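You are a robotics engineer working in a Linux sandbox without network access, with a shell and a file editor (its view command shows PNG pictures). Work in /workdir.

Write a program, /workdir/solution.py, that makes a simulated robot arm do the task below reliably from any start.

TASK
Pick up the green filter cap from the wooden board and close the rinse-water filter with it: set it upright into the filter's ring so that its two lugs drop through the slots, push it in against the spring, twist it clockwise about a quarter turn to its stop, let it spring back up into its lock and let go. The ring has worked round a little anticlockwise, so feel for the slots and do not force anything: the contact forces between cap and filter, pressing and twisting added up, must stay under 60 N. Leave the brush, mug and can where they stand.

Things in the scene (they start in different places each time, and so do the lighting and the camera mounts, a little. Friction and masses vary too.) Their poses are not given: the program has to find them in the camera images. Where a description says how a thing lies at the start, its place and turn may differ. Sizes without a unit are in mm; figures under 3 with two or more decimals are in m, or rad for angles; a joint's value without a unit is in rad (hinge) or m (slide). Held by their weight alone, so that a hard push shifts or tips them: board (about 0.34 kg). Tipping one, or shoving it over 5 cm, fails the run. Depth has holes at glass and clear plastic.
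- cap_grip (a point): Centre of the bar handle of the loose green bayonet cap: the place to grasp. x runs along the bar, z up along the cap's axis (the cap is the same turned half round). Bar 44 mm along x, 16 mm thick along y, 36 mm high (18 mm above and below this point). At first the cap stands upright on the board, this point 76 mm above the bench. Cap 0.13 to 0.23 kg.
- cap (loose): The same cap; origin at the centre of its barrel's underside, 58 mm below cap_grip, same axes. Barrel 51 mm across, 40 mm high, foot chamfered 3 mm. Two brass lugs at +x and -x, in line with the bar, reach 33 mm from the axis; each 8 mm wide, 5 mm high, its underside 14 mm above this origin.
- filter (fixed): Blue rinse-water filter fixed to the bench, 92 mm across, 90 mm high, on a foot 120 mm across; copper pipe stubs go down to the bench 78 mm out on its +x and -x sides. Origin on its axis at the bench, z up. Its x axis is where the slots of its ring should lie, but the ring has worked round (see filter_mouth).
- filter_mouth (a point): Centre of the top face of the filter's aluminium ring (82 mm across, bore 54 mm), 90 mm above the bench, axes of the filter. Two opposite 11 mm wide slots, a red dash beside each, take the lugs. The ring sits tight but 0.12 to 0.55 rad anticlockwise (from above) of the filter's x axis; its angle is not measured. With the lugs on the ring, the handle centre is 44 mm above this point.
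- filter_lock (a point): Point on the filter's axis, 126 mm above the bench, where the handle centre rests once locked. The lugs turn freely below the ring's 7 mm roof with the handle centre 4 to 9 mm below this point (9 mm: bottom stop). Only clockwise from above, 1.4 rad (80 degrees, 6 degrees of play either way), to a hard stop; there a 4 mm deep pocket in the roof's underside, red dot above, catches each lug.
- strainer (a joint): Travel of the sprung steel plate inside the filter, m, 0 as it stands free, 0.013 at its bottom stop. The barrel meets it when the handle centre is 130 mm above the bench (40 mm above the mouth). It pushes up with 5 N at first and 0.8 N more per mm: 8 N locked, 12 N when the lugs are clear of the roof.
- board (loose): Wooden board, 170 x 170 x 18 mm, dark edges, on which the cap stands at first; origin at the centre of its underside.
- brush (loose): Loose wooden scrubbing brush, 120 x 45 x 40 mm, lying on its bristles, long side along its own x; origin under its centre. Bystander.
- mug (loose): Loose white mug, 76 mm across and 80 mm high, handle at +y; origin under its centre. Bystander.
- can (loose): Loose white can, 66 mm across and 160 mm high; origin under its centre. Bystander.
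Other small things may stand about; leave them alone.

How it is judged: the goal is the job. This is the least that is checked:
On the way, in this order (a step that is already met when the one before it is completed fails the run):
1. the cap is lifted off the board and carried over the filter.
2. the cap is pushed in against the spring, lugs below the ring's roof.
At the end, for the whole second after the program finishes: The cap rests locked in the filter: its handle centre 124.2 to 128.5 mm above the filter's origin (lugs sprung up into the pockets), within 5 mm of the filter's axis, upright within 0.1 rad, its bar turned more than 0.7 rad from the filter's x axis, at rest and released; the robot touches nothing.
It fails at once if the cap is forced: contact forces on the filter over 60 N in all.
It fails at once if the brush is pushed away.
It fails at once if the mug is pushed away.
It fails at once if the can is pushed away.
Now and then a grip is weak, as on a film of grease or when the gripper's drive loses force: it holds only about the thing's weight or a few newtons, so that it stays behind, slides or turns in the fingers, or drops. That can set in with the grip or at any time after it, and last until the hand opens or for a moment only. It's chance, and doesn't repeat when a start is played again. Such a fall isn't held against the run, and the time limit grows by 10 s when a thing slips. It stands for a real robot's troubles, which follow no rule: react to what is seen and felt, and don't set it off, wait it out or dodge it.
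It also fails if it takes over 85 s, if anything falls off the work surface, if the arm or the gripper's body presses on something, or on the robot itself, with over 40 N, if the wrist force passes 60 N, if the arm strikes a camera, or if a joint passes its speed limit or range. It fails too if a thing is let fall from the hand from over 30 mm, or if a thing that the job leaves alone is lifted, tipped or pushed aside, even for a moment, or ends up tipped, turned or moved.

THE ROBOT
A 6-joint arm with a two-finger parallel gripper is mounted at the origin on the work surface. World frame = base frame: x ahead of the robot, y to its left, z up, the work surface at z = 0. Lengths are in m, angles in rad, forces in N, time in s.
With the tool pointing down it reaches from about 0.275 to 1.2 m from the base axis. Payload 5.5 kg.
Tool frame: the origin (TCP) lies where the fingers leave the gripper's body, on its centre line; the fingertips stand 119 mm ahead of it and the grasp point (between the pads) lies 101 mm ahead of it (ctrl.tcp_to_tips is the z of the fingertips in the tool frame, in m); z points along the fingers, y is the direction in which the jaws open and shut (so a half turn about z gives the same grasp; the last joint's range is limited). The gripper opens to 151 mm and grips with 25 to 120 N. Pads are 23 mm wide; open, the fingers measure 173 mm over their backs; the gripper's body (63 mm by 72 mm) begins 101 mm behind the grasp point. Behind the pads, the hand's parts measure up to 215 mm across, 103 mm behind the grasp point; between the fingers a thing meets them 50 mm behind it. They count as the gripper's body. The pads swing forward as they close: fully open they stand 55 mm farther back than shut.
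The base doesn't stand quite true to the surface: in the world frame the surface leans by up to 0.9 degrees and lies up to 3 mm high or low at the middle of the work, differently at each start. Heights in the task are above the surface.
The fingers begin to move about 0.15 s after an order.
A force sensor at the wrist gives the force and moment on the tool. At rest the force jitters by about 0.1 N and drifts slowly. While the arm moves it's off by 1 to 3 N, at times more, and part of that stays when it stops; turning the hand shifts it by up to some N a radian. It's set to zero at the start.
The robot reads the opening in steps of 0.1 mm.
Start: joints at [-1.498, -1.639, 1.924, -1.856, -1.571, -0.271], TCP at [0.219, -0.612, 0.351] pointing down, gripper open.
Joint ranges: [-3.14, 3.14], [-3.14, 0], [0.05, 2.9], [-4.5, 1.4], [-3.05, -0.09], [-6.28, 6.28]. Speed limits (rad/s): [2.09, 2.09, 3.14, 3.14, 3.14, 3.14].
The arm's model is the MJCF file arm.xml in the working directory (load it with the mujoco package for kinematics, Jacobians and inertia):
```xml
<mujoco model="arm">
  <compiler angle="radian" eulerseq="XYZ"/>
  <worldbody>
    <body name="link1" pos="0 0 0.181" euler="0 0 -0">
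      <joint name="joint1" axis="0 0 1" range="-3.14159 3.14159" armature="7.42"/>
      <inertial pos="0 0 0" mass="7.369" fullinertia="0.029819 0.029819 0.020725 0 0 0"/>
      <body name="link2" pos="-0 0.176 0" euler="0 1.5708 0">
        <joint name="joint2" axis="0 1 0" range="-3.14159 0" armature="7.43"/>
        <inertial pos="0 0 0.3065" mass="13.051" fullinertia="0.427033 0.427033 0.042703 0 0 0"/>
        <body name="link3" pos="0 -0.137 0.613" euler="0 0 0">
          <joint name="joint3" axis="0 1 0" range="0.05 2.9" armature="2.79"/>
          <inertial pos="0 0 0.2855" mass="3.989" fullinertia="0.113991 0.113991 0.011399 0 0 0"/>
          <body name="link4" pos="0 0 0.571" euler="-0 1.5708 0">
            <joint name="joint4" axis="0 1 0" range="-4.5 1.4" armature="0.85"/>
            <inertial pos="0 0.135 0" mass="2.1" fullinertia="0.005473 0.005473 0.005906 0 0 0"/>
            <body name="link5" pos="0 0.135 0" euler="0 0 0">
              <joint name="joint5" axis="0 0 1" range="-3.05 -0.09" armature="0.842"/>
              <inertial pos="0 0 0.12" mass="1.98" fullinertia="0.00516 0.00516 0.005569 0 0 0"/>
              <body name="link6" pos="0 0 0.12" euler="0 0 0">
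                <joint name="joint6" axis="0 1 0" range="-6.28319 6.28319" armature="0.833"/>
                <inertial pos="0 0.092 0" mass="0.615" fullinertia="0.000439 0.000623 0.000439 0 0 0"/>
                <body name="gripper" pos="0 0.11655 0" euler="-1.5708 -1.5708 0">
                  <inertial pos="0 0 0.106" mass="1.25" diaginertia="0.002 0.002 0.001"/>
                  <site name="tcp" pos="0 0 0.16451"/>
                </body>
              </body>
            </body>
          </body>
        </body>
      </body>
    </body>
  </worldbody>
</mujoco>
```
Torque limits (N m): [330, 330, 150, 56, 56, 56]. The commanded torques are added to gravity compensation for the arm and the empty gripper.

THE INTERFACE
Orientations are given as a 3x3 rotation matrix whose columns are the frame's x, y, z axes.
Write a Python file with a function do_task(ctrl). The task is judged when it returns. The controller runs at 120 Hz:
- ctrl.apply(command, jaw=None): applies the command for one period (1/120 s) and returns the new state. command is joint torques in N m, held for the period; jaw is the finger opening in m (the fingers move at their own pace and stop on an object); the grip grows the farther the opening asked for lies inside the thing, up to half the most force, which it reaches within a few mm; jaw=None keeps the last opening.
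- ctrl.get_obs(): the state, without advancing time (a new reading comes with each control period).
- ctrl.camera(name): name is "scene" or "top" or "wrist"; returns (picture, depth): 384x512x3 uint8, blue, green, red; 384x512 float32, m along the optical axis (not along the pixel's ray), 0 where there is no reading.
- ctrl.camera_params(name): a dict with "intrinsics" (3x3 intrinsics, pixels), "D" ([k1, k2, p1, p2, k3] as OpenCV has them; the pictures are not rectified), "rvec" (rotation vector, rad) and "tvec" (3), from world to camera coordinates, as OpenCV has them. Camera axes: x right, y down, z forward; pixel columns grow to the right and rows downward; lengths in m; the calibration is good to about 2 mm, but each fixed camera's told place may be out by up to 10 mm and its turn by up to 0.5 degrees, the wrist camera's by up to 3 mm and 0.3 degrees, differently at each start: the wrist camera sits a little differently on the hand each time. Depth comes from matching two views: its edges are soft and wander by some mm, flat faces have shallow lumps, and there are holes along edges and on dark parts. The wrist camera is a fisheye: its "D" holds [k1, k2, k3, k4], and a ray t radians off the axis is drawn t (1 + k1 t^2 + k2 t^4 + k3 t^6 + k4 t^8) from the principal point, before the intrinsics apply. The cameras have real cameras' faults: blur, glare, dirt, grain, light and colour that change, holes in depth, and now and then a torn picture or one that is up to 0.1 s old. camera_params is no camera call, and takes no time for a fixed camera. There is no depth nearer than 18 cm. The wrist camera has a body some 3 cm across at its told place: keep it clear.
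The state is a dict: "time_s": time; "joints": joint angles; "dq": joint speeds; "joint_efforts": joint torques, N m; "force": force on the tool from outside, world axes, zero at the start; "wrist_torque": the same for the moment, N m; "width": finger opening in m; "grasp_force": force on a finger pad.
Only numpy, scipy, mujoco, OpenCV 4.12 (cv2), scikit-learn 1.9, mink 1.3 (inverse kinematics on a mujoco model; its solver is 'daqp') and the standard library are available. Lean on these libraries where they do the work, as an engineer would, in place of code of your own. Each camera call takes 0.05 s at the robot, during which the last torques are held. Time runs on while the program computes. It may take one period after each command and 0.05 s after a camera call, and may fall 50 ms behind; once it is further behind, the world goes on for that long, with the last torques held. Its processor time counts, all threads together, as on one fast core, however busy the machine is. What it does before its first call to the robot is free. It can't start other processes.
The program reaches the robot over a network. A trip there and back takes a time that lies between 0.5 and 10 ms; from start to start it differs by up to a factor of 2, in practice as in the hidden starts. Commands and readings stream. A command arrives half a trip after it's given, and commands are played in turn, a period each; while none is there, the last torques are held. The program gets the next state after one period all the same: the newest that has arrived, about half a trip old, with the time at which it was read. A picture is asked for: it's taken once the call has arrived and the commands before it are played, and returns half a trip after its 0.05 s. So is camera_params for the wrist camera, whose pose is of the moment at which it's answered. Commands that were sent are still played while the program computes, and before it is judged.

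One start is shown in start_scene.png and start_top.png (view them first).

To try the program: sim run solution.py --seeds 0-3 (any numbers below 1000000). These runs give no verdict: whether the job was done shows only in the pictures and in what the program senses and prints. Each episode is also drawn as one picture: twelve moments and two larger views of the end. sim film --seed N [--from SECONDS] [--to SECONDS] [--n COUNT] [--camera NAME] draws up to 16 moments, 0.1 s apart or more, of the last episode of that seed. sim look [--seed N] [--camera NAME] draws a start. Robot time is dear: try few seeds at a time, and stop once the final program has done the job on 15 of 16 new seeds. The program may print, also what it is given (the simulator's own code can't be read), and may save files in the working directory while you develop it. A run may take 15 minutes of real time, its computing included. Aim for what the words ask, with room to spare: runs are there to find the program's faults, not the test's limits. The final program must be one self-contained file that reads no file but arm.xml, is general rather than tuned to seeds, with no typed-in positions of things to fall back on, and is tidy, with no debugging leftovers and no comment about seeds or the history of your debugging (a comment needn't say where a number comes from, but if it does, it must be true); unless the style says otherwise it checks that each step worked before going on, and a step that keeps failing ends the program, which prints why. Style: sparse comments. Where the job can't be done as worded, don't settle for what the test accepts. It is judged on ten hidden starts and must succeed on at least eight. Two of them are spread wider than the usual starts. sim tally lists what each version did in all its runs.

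View /workdir/start_scene.png

View /workdir/start_top.png

```bash
cd /workdir; ls -la; cat arm.xml; sim --help; sim run --help; sim film --help; sim look --help; nproc; python -V
```

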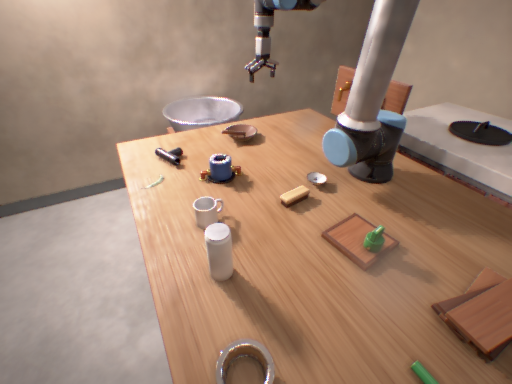

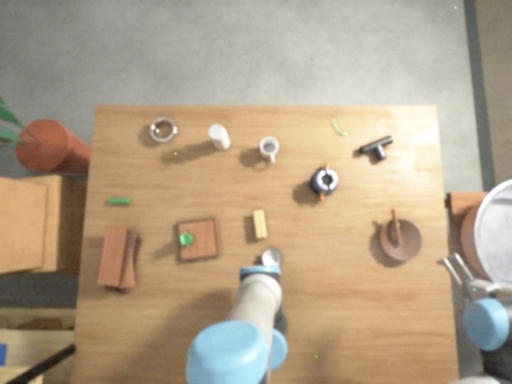

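```text
total 468
drwxr-xr-x  3 agent agent   4096 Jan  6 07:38 .
drwxr-xr-x 23 root  root    4096 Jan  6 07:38 ..
-rw-r--r--  1 agent agent   1917 Jan  1  1970 arm.xml
drwxr-xr-x  2 agent agent   4096 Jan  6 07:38 pics
-rw-r--r--  1 agent agent 226501 Jan  1  1970 start_scene.png
-rw-r--r--  1 agent agent 229886 Jan  1  1970 start_top.png
<mujoco model="arm">
  <compiler angle="radian" eulerseq="XYZ"/>
  <worldbody>
    <body name="link1" pos="0 0 0.181" euler="0 0 -0">
      <joint name="joint1" axis="0 0 1" range="-3.14159 3.14159" armature="7.42"/>
      <inertial pos="0 0 0" mass="7.369" fullinertia="0.029819 0.029819 0.020725 0 0 0"/>
      <body name="link2" pos="-0 0.176 0" euler="0 1.5708 0">
        <joint name="joint2" axis="0 1 0" range="-3.14159 0" armature="7.43"/>
        <inertial pos="0 0 0.3065" mass="13.051" fullinertia="0.427033 0.427033 0.042703 0 0 0"/>
        <body name="link3" pos="0 -0.137 0.613" euler="0 0 0">
          <joint name="joint3" axis="0 1 0" range="0.05 2.9" armature="2.79"/>
          <inertial pos="0 0 0.2855" mass="3.989" fullinertia="0.113991 0.113991 0.011399 0 0 0"/>
          <body name="link4" pos="0 0 0.571" euler="-0 1.5708 0">
            <joint name="joint4" axis="0 1 0" range="-4.5 1.4" armature="0.85"/>
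            <inertial pos="0 0.135 0" mass="2.1" fullinertia="0.005473 0.005473 0.005906 0 0 0"/>
            <body name="link5" pos="0 0.135 0" euler="0 0 0">
              <joint name="joint5" axis="0 0 1" range="-3.05 -0.09" armature="0.842"/>
              <inertial pos="0 0 0.12" mass="1.98" fullinertia="0.00516 0.00516 0.005569 0 0 0"/>
              <body name="link6" pos="0 0 0.12" euler="0 0 0">
                <joint name="joint6" axis="0 1 0" range="-6.28319 6.28319" armature="0.833"/>
                <inertial pos="0 0.092 0" mass="0.615" fullinertia="0.000439 0.000623 0.000439 0 0 0"/>
                <body name="gripper" pos="0 0.11655 0" euler="-1.5708 -1.5708 0">
                  <inertial pos="0 0 0.106" mass="1.25" diaginertia="0.002 0.002 0.001"/>
                  <site name="tcp" pos="0 0 0.16451"/>
                </body>
              </body>
            </body>
          </body>
        </body>
      </body>
    </body>
  </worldbody>
</mujoco>usage: sim [-h] {run,look,film,tally} ...

positional arguments:
  {run,look,film,tally}

options:
  -h, --help            show this help message and exit
usage: sim run [-h] [--seeds SEEDS] [--film] program

positional arguments:
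  program

options:
  -h, --help     show this help message and exit
  --seeds SEEDS
  --film
usage: sim film [-h] [--seed SEED] [--from START] [--to STOP] [--n N]
                [--camera CAMERA]

options:
  -h, --help       show this help message and exit
  --seed SEED
  --from START
  --to STOP
  --n N
  --camera CAMERA
usage: sim look [-h] [--seed SEED] [--camera CAMERA]

options:
  -h, --help       show this help message and exit
  --seed SEED
  --camera CAMERA
4
Python 3.13.15
```

```bash
cd /workdir; for s in 1 2 3 4 5 6; do sim look --seed $s --camera top; done; sim look --seed 1 --camera wrist; ls pics
mkdir -p dev; cat > dev/probe0.py <<'E'
import numpy as np, pickle, time
def do_task(ctrl):
    o=ctrl.get_obs(); print(o, ctrl.tcp_to_tips, [a for a in dir(ctrl) if not a.startswith('_')])
    out={}
    for n in ['scene','top','wrist']:
        p=ctrl.camera_params(n); im,d=ctrl.camera(n); print(n,p, ctrl.get_obs()['time_s'])
        out[n]=(im,d,p)
    out['o']=o
    pickle.dump(out,open('/workdir/dev/p0_%d.pkl'%(time.time()*1000%1e8),'wb'))
E
sim run dev/probe0.py --seeds 0-1; ls dev
```

```text
picture: /workdir/pics/look_1.png
picture: /workdir/pics/look_2.png
picture: /workdir/pics/look_3.png
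picture: /workdir/pics/look_4.png
picture: /workdir/pics/look_5.png
picture: /workdir/pics/look_6.png
picture: /workdir/pics/look_7.png
look_1.png
look_2.png
look_3.png
look_4.png
look_5.png
look_6.png
look_7.png
seed 0: ran (1.47 s)
  peaks (forces smoothed over 0.04 s; joint_speed as a share of its limit): {'wrist_N': 0.48, 'joint_speed': 0.0}
  printed:
    {'time_s': 0.0, 'joints': array([-1.49802063, -1.63835092,  1.92520277, -1.85598101, -1.57079996,
           -0.27106117]), 'dq': array([ 8.84594225e-04, -5.11487666e-04, -1.78741751e-03, -7.46768414e-04,
           -1.47757105e-03, -5.69873447e-05]), 'joint_efforts': array([-2.30890701e-01, -3.96267184e+01, -4.72889470e+01, -4.61866486e+00,
           -1.34267993e-02,  2.73494849e-02]), 'force': array([0., 0., 0.]), 'wrist_torque': array([-5.34848325e-05, -7.52548680e-04,  4.55224523e-04]), 'grasp_force': 0.0, 'width': 0.150855} 0.1187 ['Unreachable', 'apply', 'camera', 'camera_params', 'get_obs', 'tcp_to_tips']
    scene {'intrinsics': array([[263.60888889,   0.        , 255.5       ],
           [  0.        , 263.60888889, 191.5       ],
           [  0.        ,   0.        ,   1.        ]]), 'D': array([-0.0091,  0.0116,  0.    ,  0.    ,  0.    ]), 'rvec': array([ 0.61251055,  2.5741477 , -1.24172498]), 'tvec': array([ 0.49394236, -0.08545032,  1.18935025])} 0.0583
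    top {'intrinsics': array([[278.63466667,   0.        , 263.22266667],
           [  0.        , 278.63466667, 191.116     ],
           [  0.        ,   0.        ,   1.        ]]), 'D': array([0., 0., 0., 0., 0.]), 'rvec': array([ 2.11314605, -2.13601297,  0.18514581]), 'tvec': array([9.92096374e-04, 5.89709507e-01, 1.13899487e+00])} 0.1083
    wrist {'intrinsics': array([[197.712 ,   0.    , 253.836 ],
           [  0.    , 197.7952, 193.4904],
           [  0.    ,   0.    ,   1.    ]]), 'D': array([-0.0218 ,  0.00162, -0.00095, -0.00025]), 'rvec': array([-0.52047524,  2.98632996,  0.55026857]), 'tvec': array([-0.02196883,  0.53576286,  0.68994025])} 0.1667
seed 1: ran (1.47 s)
  peaks (forces smoothed over 0.04 s; joint_speed as a share of its limit): {'wrist_N': 0.48, 'joint_speed': 0.0}
  printed:
    {'time_s': 0.0, 'joints': array([-1.49799964, -1.63831866,  1.92516035, -1.85601079, -1.57079458,
           -0.27098591]), 'dq': array([-3.33201696e-04,  3.44592755e-04, -1.52554440e-03, -8.07007380e-05,
            1.91356121e-03,  1.47783080e-03]), 'joint_efforts': array([  0.58579981, -40.39977061, -47.12262133,  -4.58269296,
             0.10197985,   0.0636173 ]), 'force': array([0., 0., 0.]), 'wrist_torque': array([0.00872247, 0.00581464, 0.00328672]), 'grasp_force': 0.0, 'width': 0.150855} 0.1187 ['Unreachable', 'apply', 'camera', 'camera_params', 'get_obs', 'tcp_to_tips']
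    scene {'intrinsics': array([[263.60888889,   0.        , 255.5       ],
           [  0.        , 263.60888889, 191.5       ],
           [  0.        ,   0.        ,   1.        ]]), 'D': array([-0.0091,  0.0116,  0.    ,  0.    ,  0.    ]), 'rvec': array([ 0.63178382,  2.54084161, -1.26358609]), 'tvec': array([ 0.49004962, -0.10171755,  1.16140749])} 0.0583
    top {'intrinsics': array([[278.63466667,   0.        , 263.22266667],
           [  0.        , 278.63466667, 191.116     ],
           [  0.        ,   0.        ,   1.        ]]), 'D': array([0., 0., 0., 0., 0.]), 'rvec': array([ 2.10550722, -2.14872285,  0.18345955]), 'tvec': array([0.02691254, 0.58124561, 1.15968749])} 0.1083
    wrist {'intrinsics': array([[197.712 ,   0.    , 253.836 ],
           [  0.    , 197.7952, 193.4904],
           [  0.    ,   0.    ,   1.    ]]), 'D': array([-0.0218 ,  0.00162, -0.00095, -0.00025]), 'rvec': array([-0.52046344,  2.98632976,  0.55027271]), 'tvec': array([-0.02197026,  0.53576434,  0.68993929])} 0.1667
2 run
p0_21175562.pkl
p0_21176857.pkl
probe0.py
```

```bash
cd /workdir; cat > dev/v0.py <<'E'
import cv2,numpy as np,pickle,glob,mujoco
ims=[cv2.imread(f'pics/look_{i}.png') for i in range(1,7)]
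print(ims[0].shape)
cv2.imwrite('dev/a.png',np.vstack([np.hstack(ims[:3]),np.hstack(ims[3:])]))
m=mujoco.MjModel.from_xml_path('arm.xml');d=mujoco.MjData(m)
rows=[]
for f in sorted(glob.glob('dev/p0_*.pkl')):
    o=pickle.load(open(f,'rb'))
    d.qpos[:]=o['o']['joints'];mujoco.mj_forward(m,d)
    p=d.site_xpos[0];R=d.site_xmat[0].reshape(3,3);print(p,R.round(3))
    for n in ['scene','top','wrist']:
        c=o[n][2];Rc=cv2.Rodrigues(c['rvec'])[0].T;pc=-Rc@c['tvec'];print(n,pc)
    print(R.T@(pc-p),(R.T@Rc).round(4))
rows=[np.hstack([o[n][0] for n in ['scene','top','wrist']]),np.hstack([cv2.applyColorMap((np.clip(o[n][1]/1.6,0,1)*255).astype('u1'),cv2.COLORMAP_TURBO) for n in ['scene','top','wrist']])]
cv2.imwrite('dev/b.png',np.vstack(rows))
E
python dev/v0.py
```

View /workdir/dev/a.png

View /workdir/dev/b.png

```text
(384, 512, 3)
[ 0.21905885 -0.61153969  0.34979567] [[ 0.337 -0.941 -0.   ]
 [-0.941 -0.337  0.002]
 [-0.002 -0.    -1.   ]]
scene [0.91101048 0.63293762 0.6072992 ]
top [0.36916421 0.01207598 1.2437917 ]
wrist [ 0.23098819 -0.71009086  0.45382571]
[ 0.09664139  0.02194044 -0.1041919 ] [[ 1.000e-03 -9.350e-01 -3.547e-01]
 [ 1.000e+00  1.300e-03 -6.000e-04]
 [ 1.000e-03 -3.547e-01  9.350e-01]]
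[ 0.21904212 -0.61151188  0.34978399] [[ 0.337 -0.941 -0.   ]
 [-0.941 -0.337  0.002]
 [-0.002 -0.    -1.   ]]
scene [0.89909936 0.64717634 0.66228239]
top [ 0.37649633 -0.01126463  1.226047  ]
wrist [ 0.23099285 -0.71008675  0.4538294 ]
[ 0.09666553  0.02193296 -0.10421128] [[ 1.000e-03 -9.350e-01 -3.547e-01]
 [ 1.000e+00  1.300e-03 -6.000e-04]
 [ 1.000e-03 -3.547e-01  9.350e-01]]
```

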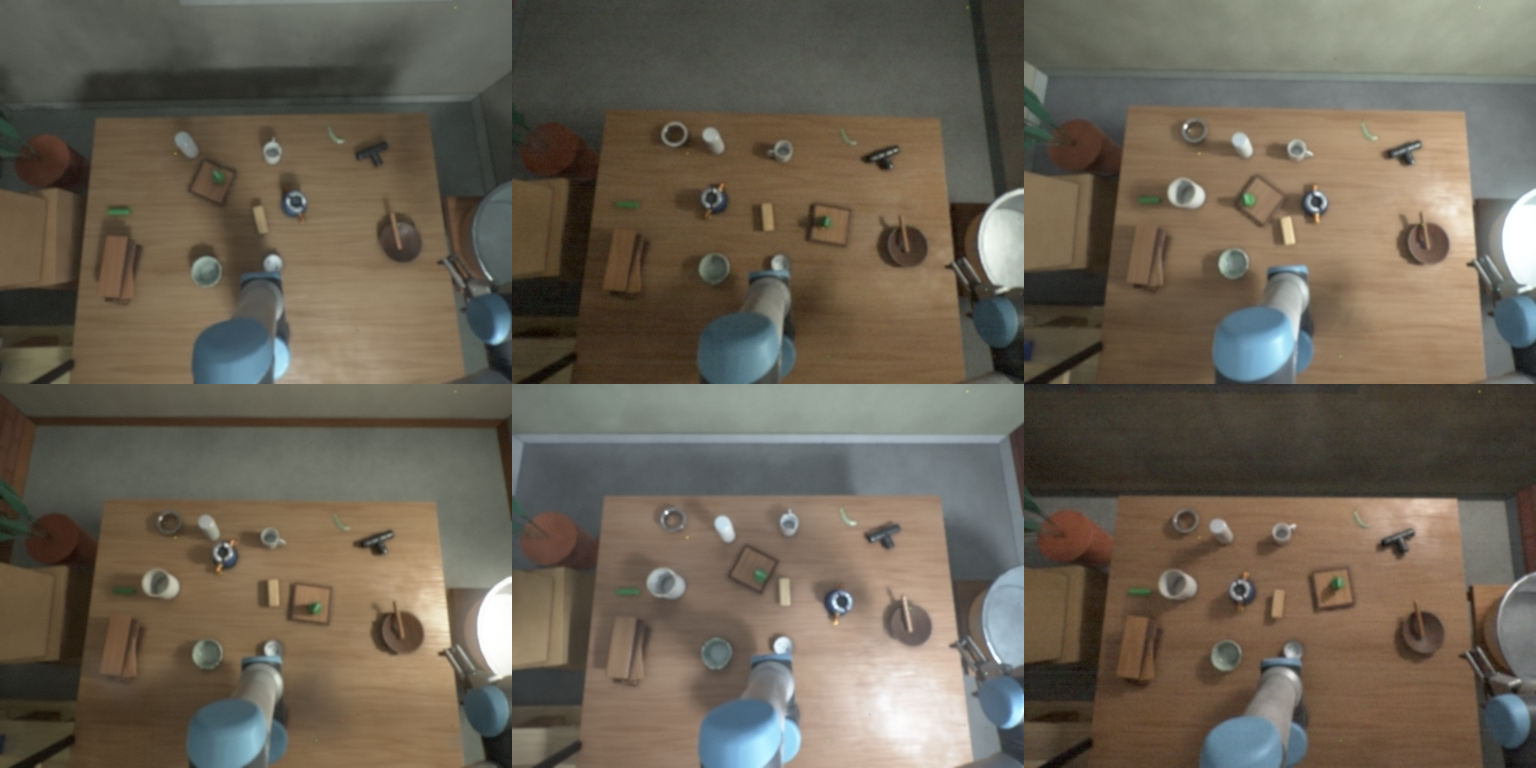

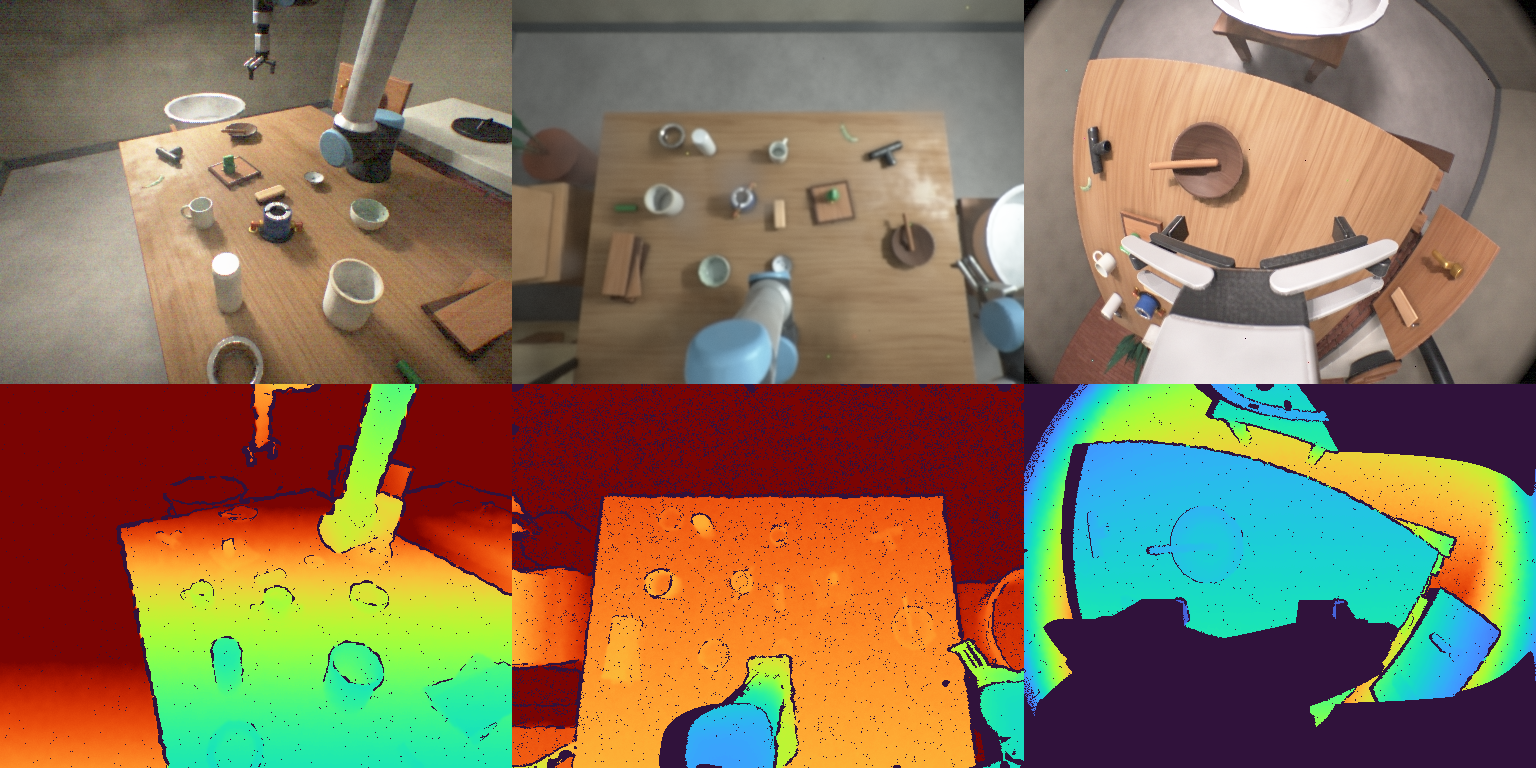

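```bash
cd /workdir; cat > dev/probe1.py <<'E'
import numpy as np, pickle, time, cv2, mujoco, mink
from scipy.spatial.transform import Rotation as Rot
DT=1/120
def down(yaw):
    c,s=np.cos(yaw),np.sin(yaw)
    return np.array([[c,s,0],[s,-c,0],[0,0,-1.]])
class Arm:
    def __init__(s,ctrl):
        s.m=mujoco.MjModel.from_xml_path('arm.xml'); s.d=mujoco.MjData(s.m)
        s.cfg=mink.Configuration(s.m); s.task=mink.FrameTask('tcp','site',1.,1.)
        s.lim=[mink.ConfigurationLimit(s.m)]
        s.ctrl=ctrl; s.o=ctrl.get_obs(); s.q=s.o['joints'].copy(); s.v=np.zeros(6); s.I=np.zeros(6)
        s.cfg.update(s.q); s.p,s.R=s.fk(s.q); s.jaw=None; s.log=[]
    def fk(s,q):
        s.d.qpos[:]=q; mujoco.mj_kinematics(s.m,s.d); return s.d.site_xpos[0].copy(),s.d.site_xmat[0].reshape(3,3).copy()
    def step(s,p,R):
        s.p,s.R=p,R
        s.task.set_target(mink.SE3.from_rotation_and_translation(mink.SO3.from_matrix(R),p))
        v=mink.solve_ik(s.cfg,[s.task],DT,'daqp',damping=1e-8,limits=s.lim); s.cfg.integrate_inplace(v,DT)
        a=(v-s.v)/DT; s.v=v; e=s.q-s.o['joints']; s.q=s.cfg.q.copy()
        s.d.qpos[:]=s.o['joints']; s.d.qvel[:]=v
        s.I+=e*DT
        w=20
        s.d.qacc[:]=a+w*w*e+1.6*w*(v-s.o['dq'])+w**3/5*s.I
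        s.m.opt.gravity[:]=0; mujoco.mj_inverse(s.m,s.d); tau=s.d.qfrc_inverse.copy()
        s.log.append(np.r_[s.o['time_s'],s.q,v,s.o['joints'],s.o['dq'],tau,s.o['force'],s.o['wrist_torque'],s.o['width'],s.o['grasp_force'],s.o['joint_efforts']])
        s.o=s.ctrl.apply(tau,s.jaw)
    def move(s,p,R,vel=.35,om=1.5):
        p0,R0=s.p,s.R; r=Rot.from_matrix(R@R0.T).as_rotvec()
        T=max(1.875*np.linalg.norm(p-p0)/vel,1.875*np.linalg.norm(r)/om,.5); n=int(T/DT)
        for i in range(1,n+1):
            u=i/n;u=u**3*(10-15*u+6*u*u); s.step(p0+u*(p-p0),Rot.from_rotvec(u*r).as_matrix()@R0)
    def hold(s,t):
        for i in range(int(t/DT)): s.step(s.p,s.R)
def cloud(im,d,c):
    v,u=np.mgrid[:384,:512]; px=np.stack([u,v],-1).reshape(-1,1,2).astype('f4')
    xy=cv2.undistortPoints(px,c['intrinsics'],c['D']).reshape(384,512,2)
    P=np.dstack([xy*d[...,None],d]); R=cv2.Rodrigues(c['rvec'])[0]
    return (P-c['tvec'])@R
def do_task(ctrl):
    out={'views':[]}
    for n in ['top','scene']:
        c=ctrl.camera_params(n); im,d=ctrl.camera(n); out[n]=(im,d,c)
    im,d,c=out['top'];P=cloud(im,d,c); hsv=cv2.cvtColor(im,cv2.COLOR_BGR2HSV).astype(int)
    ok=(d>0)&(P[...,0]>.28)&(P[...,0]<.85)&(abs(P[...,1])<.45)&(P[...,2]>.03)&(P[...,2]<.12)
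    g=ok&(hsv[...,0]>45)&(hsv[...,0]<85)&(hsv[...,1]>100); b=ok&(hsv[...,0]>100)&(hsv[...,0]<130)&(hsv[...,1]>60)
    cap=np.median(P[g],0); fil=np.median(P[b],0); print(cap,g.sum(),fil,b.sum())
    A=Arm(ctrl); A.jaw=.15
    def snap(tag):
        A.hold(.4); c=ctrl.camera_params('wrist'); im,d=ctrl.camera('wrist'); A.o=ctrl.get_obs(); out['views'].append((tag,im,d,c,A.o)); A.hold(.1)
    for tag,o,ys in [('fil',fil,[-1.5,0,1.5]),('cap',cap,[1.5,0,-1.5])]:
        for y in ys:
            R=down(y); A.move(np.r_[o[:2],.25]-.04*R[:,0],R); snap(tag)
            if y==0:
                A.jaw=.05;A.hold(.6);snap(tag)
                A.move(np.r_[o[:2],.25]-.09*R[:,0],R); snap(tag);A.jaw=.15
    out['log']=np.array(A.log); out['cap']=cap; out['fil']=fil
    pickle.dump(out,open('/workdir/dev/p1_%d.pkl'%(time.time()*1000%1e8),'wb'))
E
sim run dev/probe1.py --seeds 1-2; ls dev; python -c "import matplotlib; print(1)"
```

```text
seed 1: stopped at 11.19 s: the program stopped with an error, or used up its computing time (11.19 s)
  peaks (forces smoothed over 0.04 s; joint_speed as a share of its limit): {'wrist_N': 2.11, 'joint_speed': 0.51}
  printed:
    numpy/_core/fromnumeric.py:3860: RuntimeWarning: Mean of empty slice.
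      return _methods._mean(a, axis=axis, dtype=dtype,
    numpy/_core/_methods.py:136: RuntimeWarning: invalid value encountered in divide
      ret = um.true_divide(
    Traceback (most recent call last):
      File "/workdir/dev/probe1.py", line 53, in do_task
        R=down(y); A.move(np.r_[o[:2],.25]-.04*R[:,0],R); snap(tag)
                   ~~~~~~^^^^^^^^^^^^^^^^^^^^^^^^^^^^^^^
      File "/workdir/dev/probe1.py", line 30, in move
        T=max(1.875*np.linalg.norm(p-p0)/vel,1.875*np.linalg.norm(r)/om,.5); n=int(T/DT)
                                                                               ~~~^^^^^^
    ValueError: cannot convert float NaN to integer
    [nan nan nan] 0 [ 0.50110016 -0.08804668  0.05536143] 33
seed 2: ran (23.98 s)
  peaks (forces smoothed over 0.04 s; joint_speed as a share of its limit): {'wrist_N': 1.99, 'joint_speed': 0.55}
  printed:
    [ 0.46369646 -0.20554733  0.05905411] 20 [0.52638679 0.22684362 0.06086919] 41
seed 1 drawn, picture: /workdir/pics/film_4_1.png
seed 2 drawn, picture: /workdir/pics/film_4_2.png
2 run
a.png
b.png
p0_21175562.pkl
p0_21176857.pkl
p1_21268110.pkl
probe0.py
probe1.py
v0.py
Traceback (most recent call last):
  File "<string>", line 1, in <module>
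    import matplotlib; print(1)
    ^^^^^^^^^^^^^^^^^
ModuleNotFoundError: No module named 'matplotlib'
```

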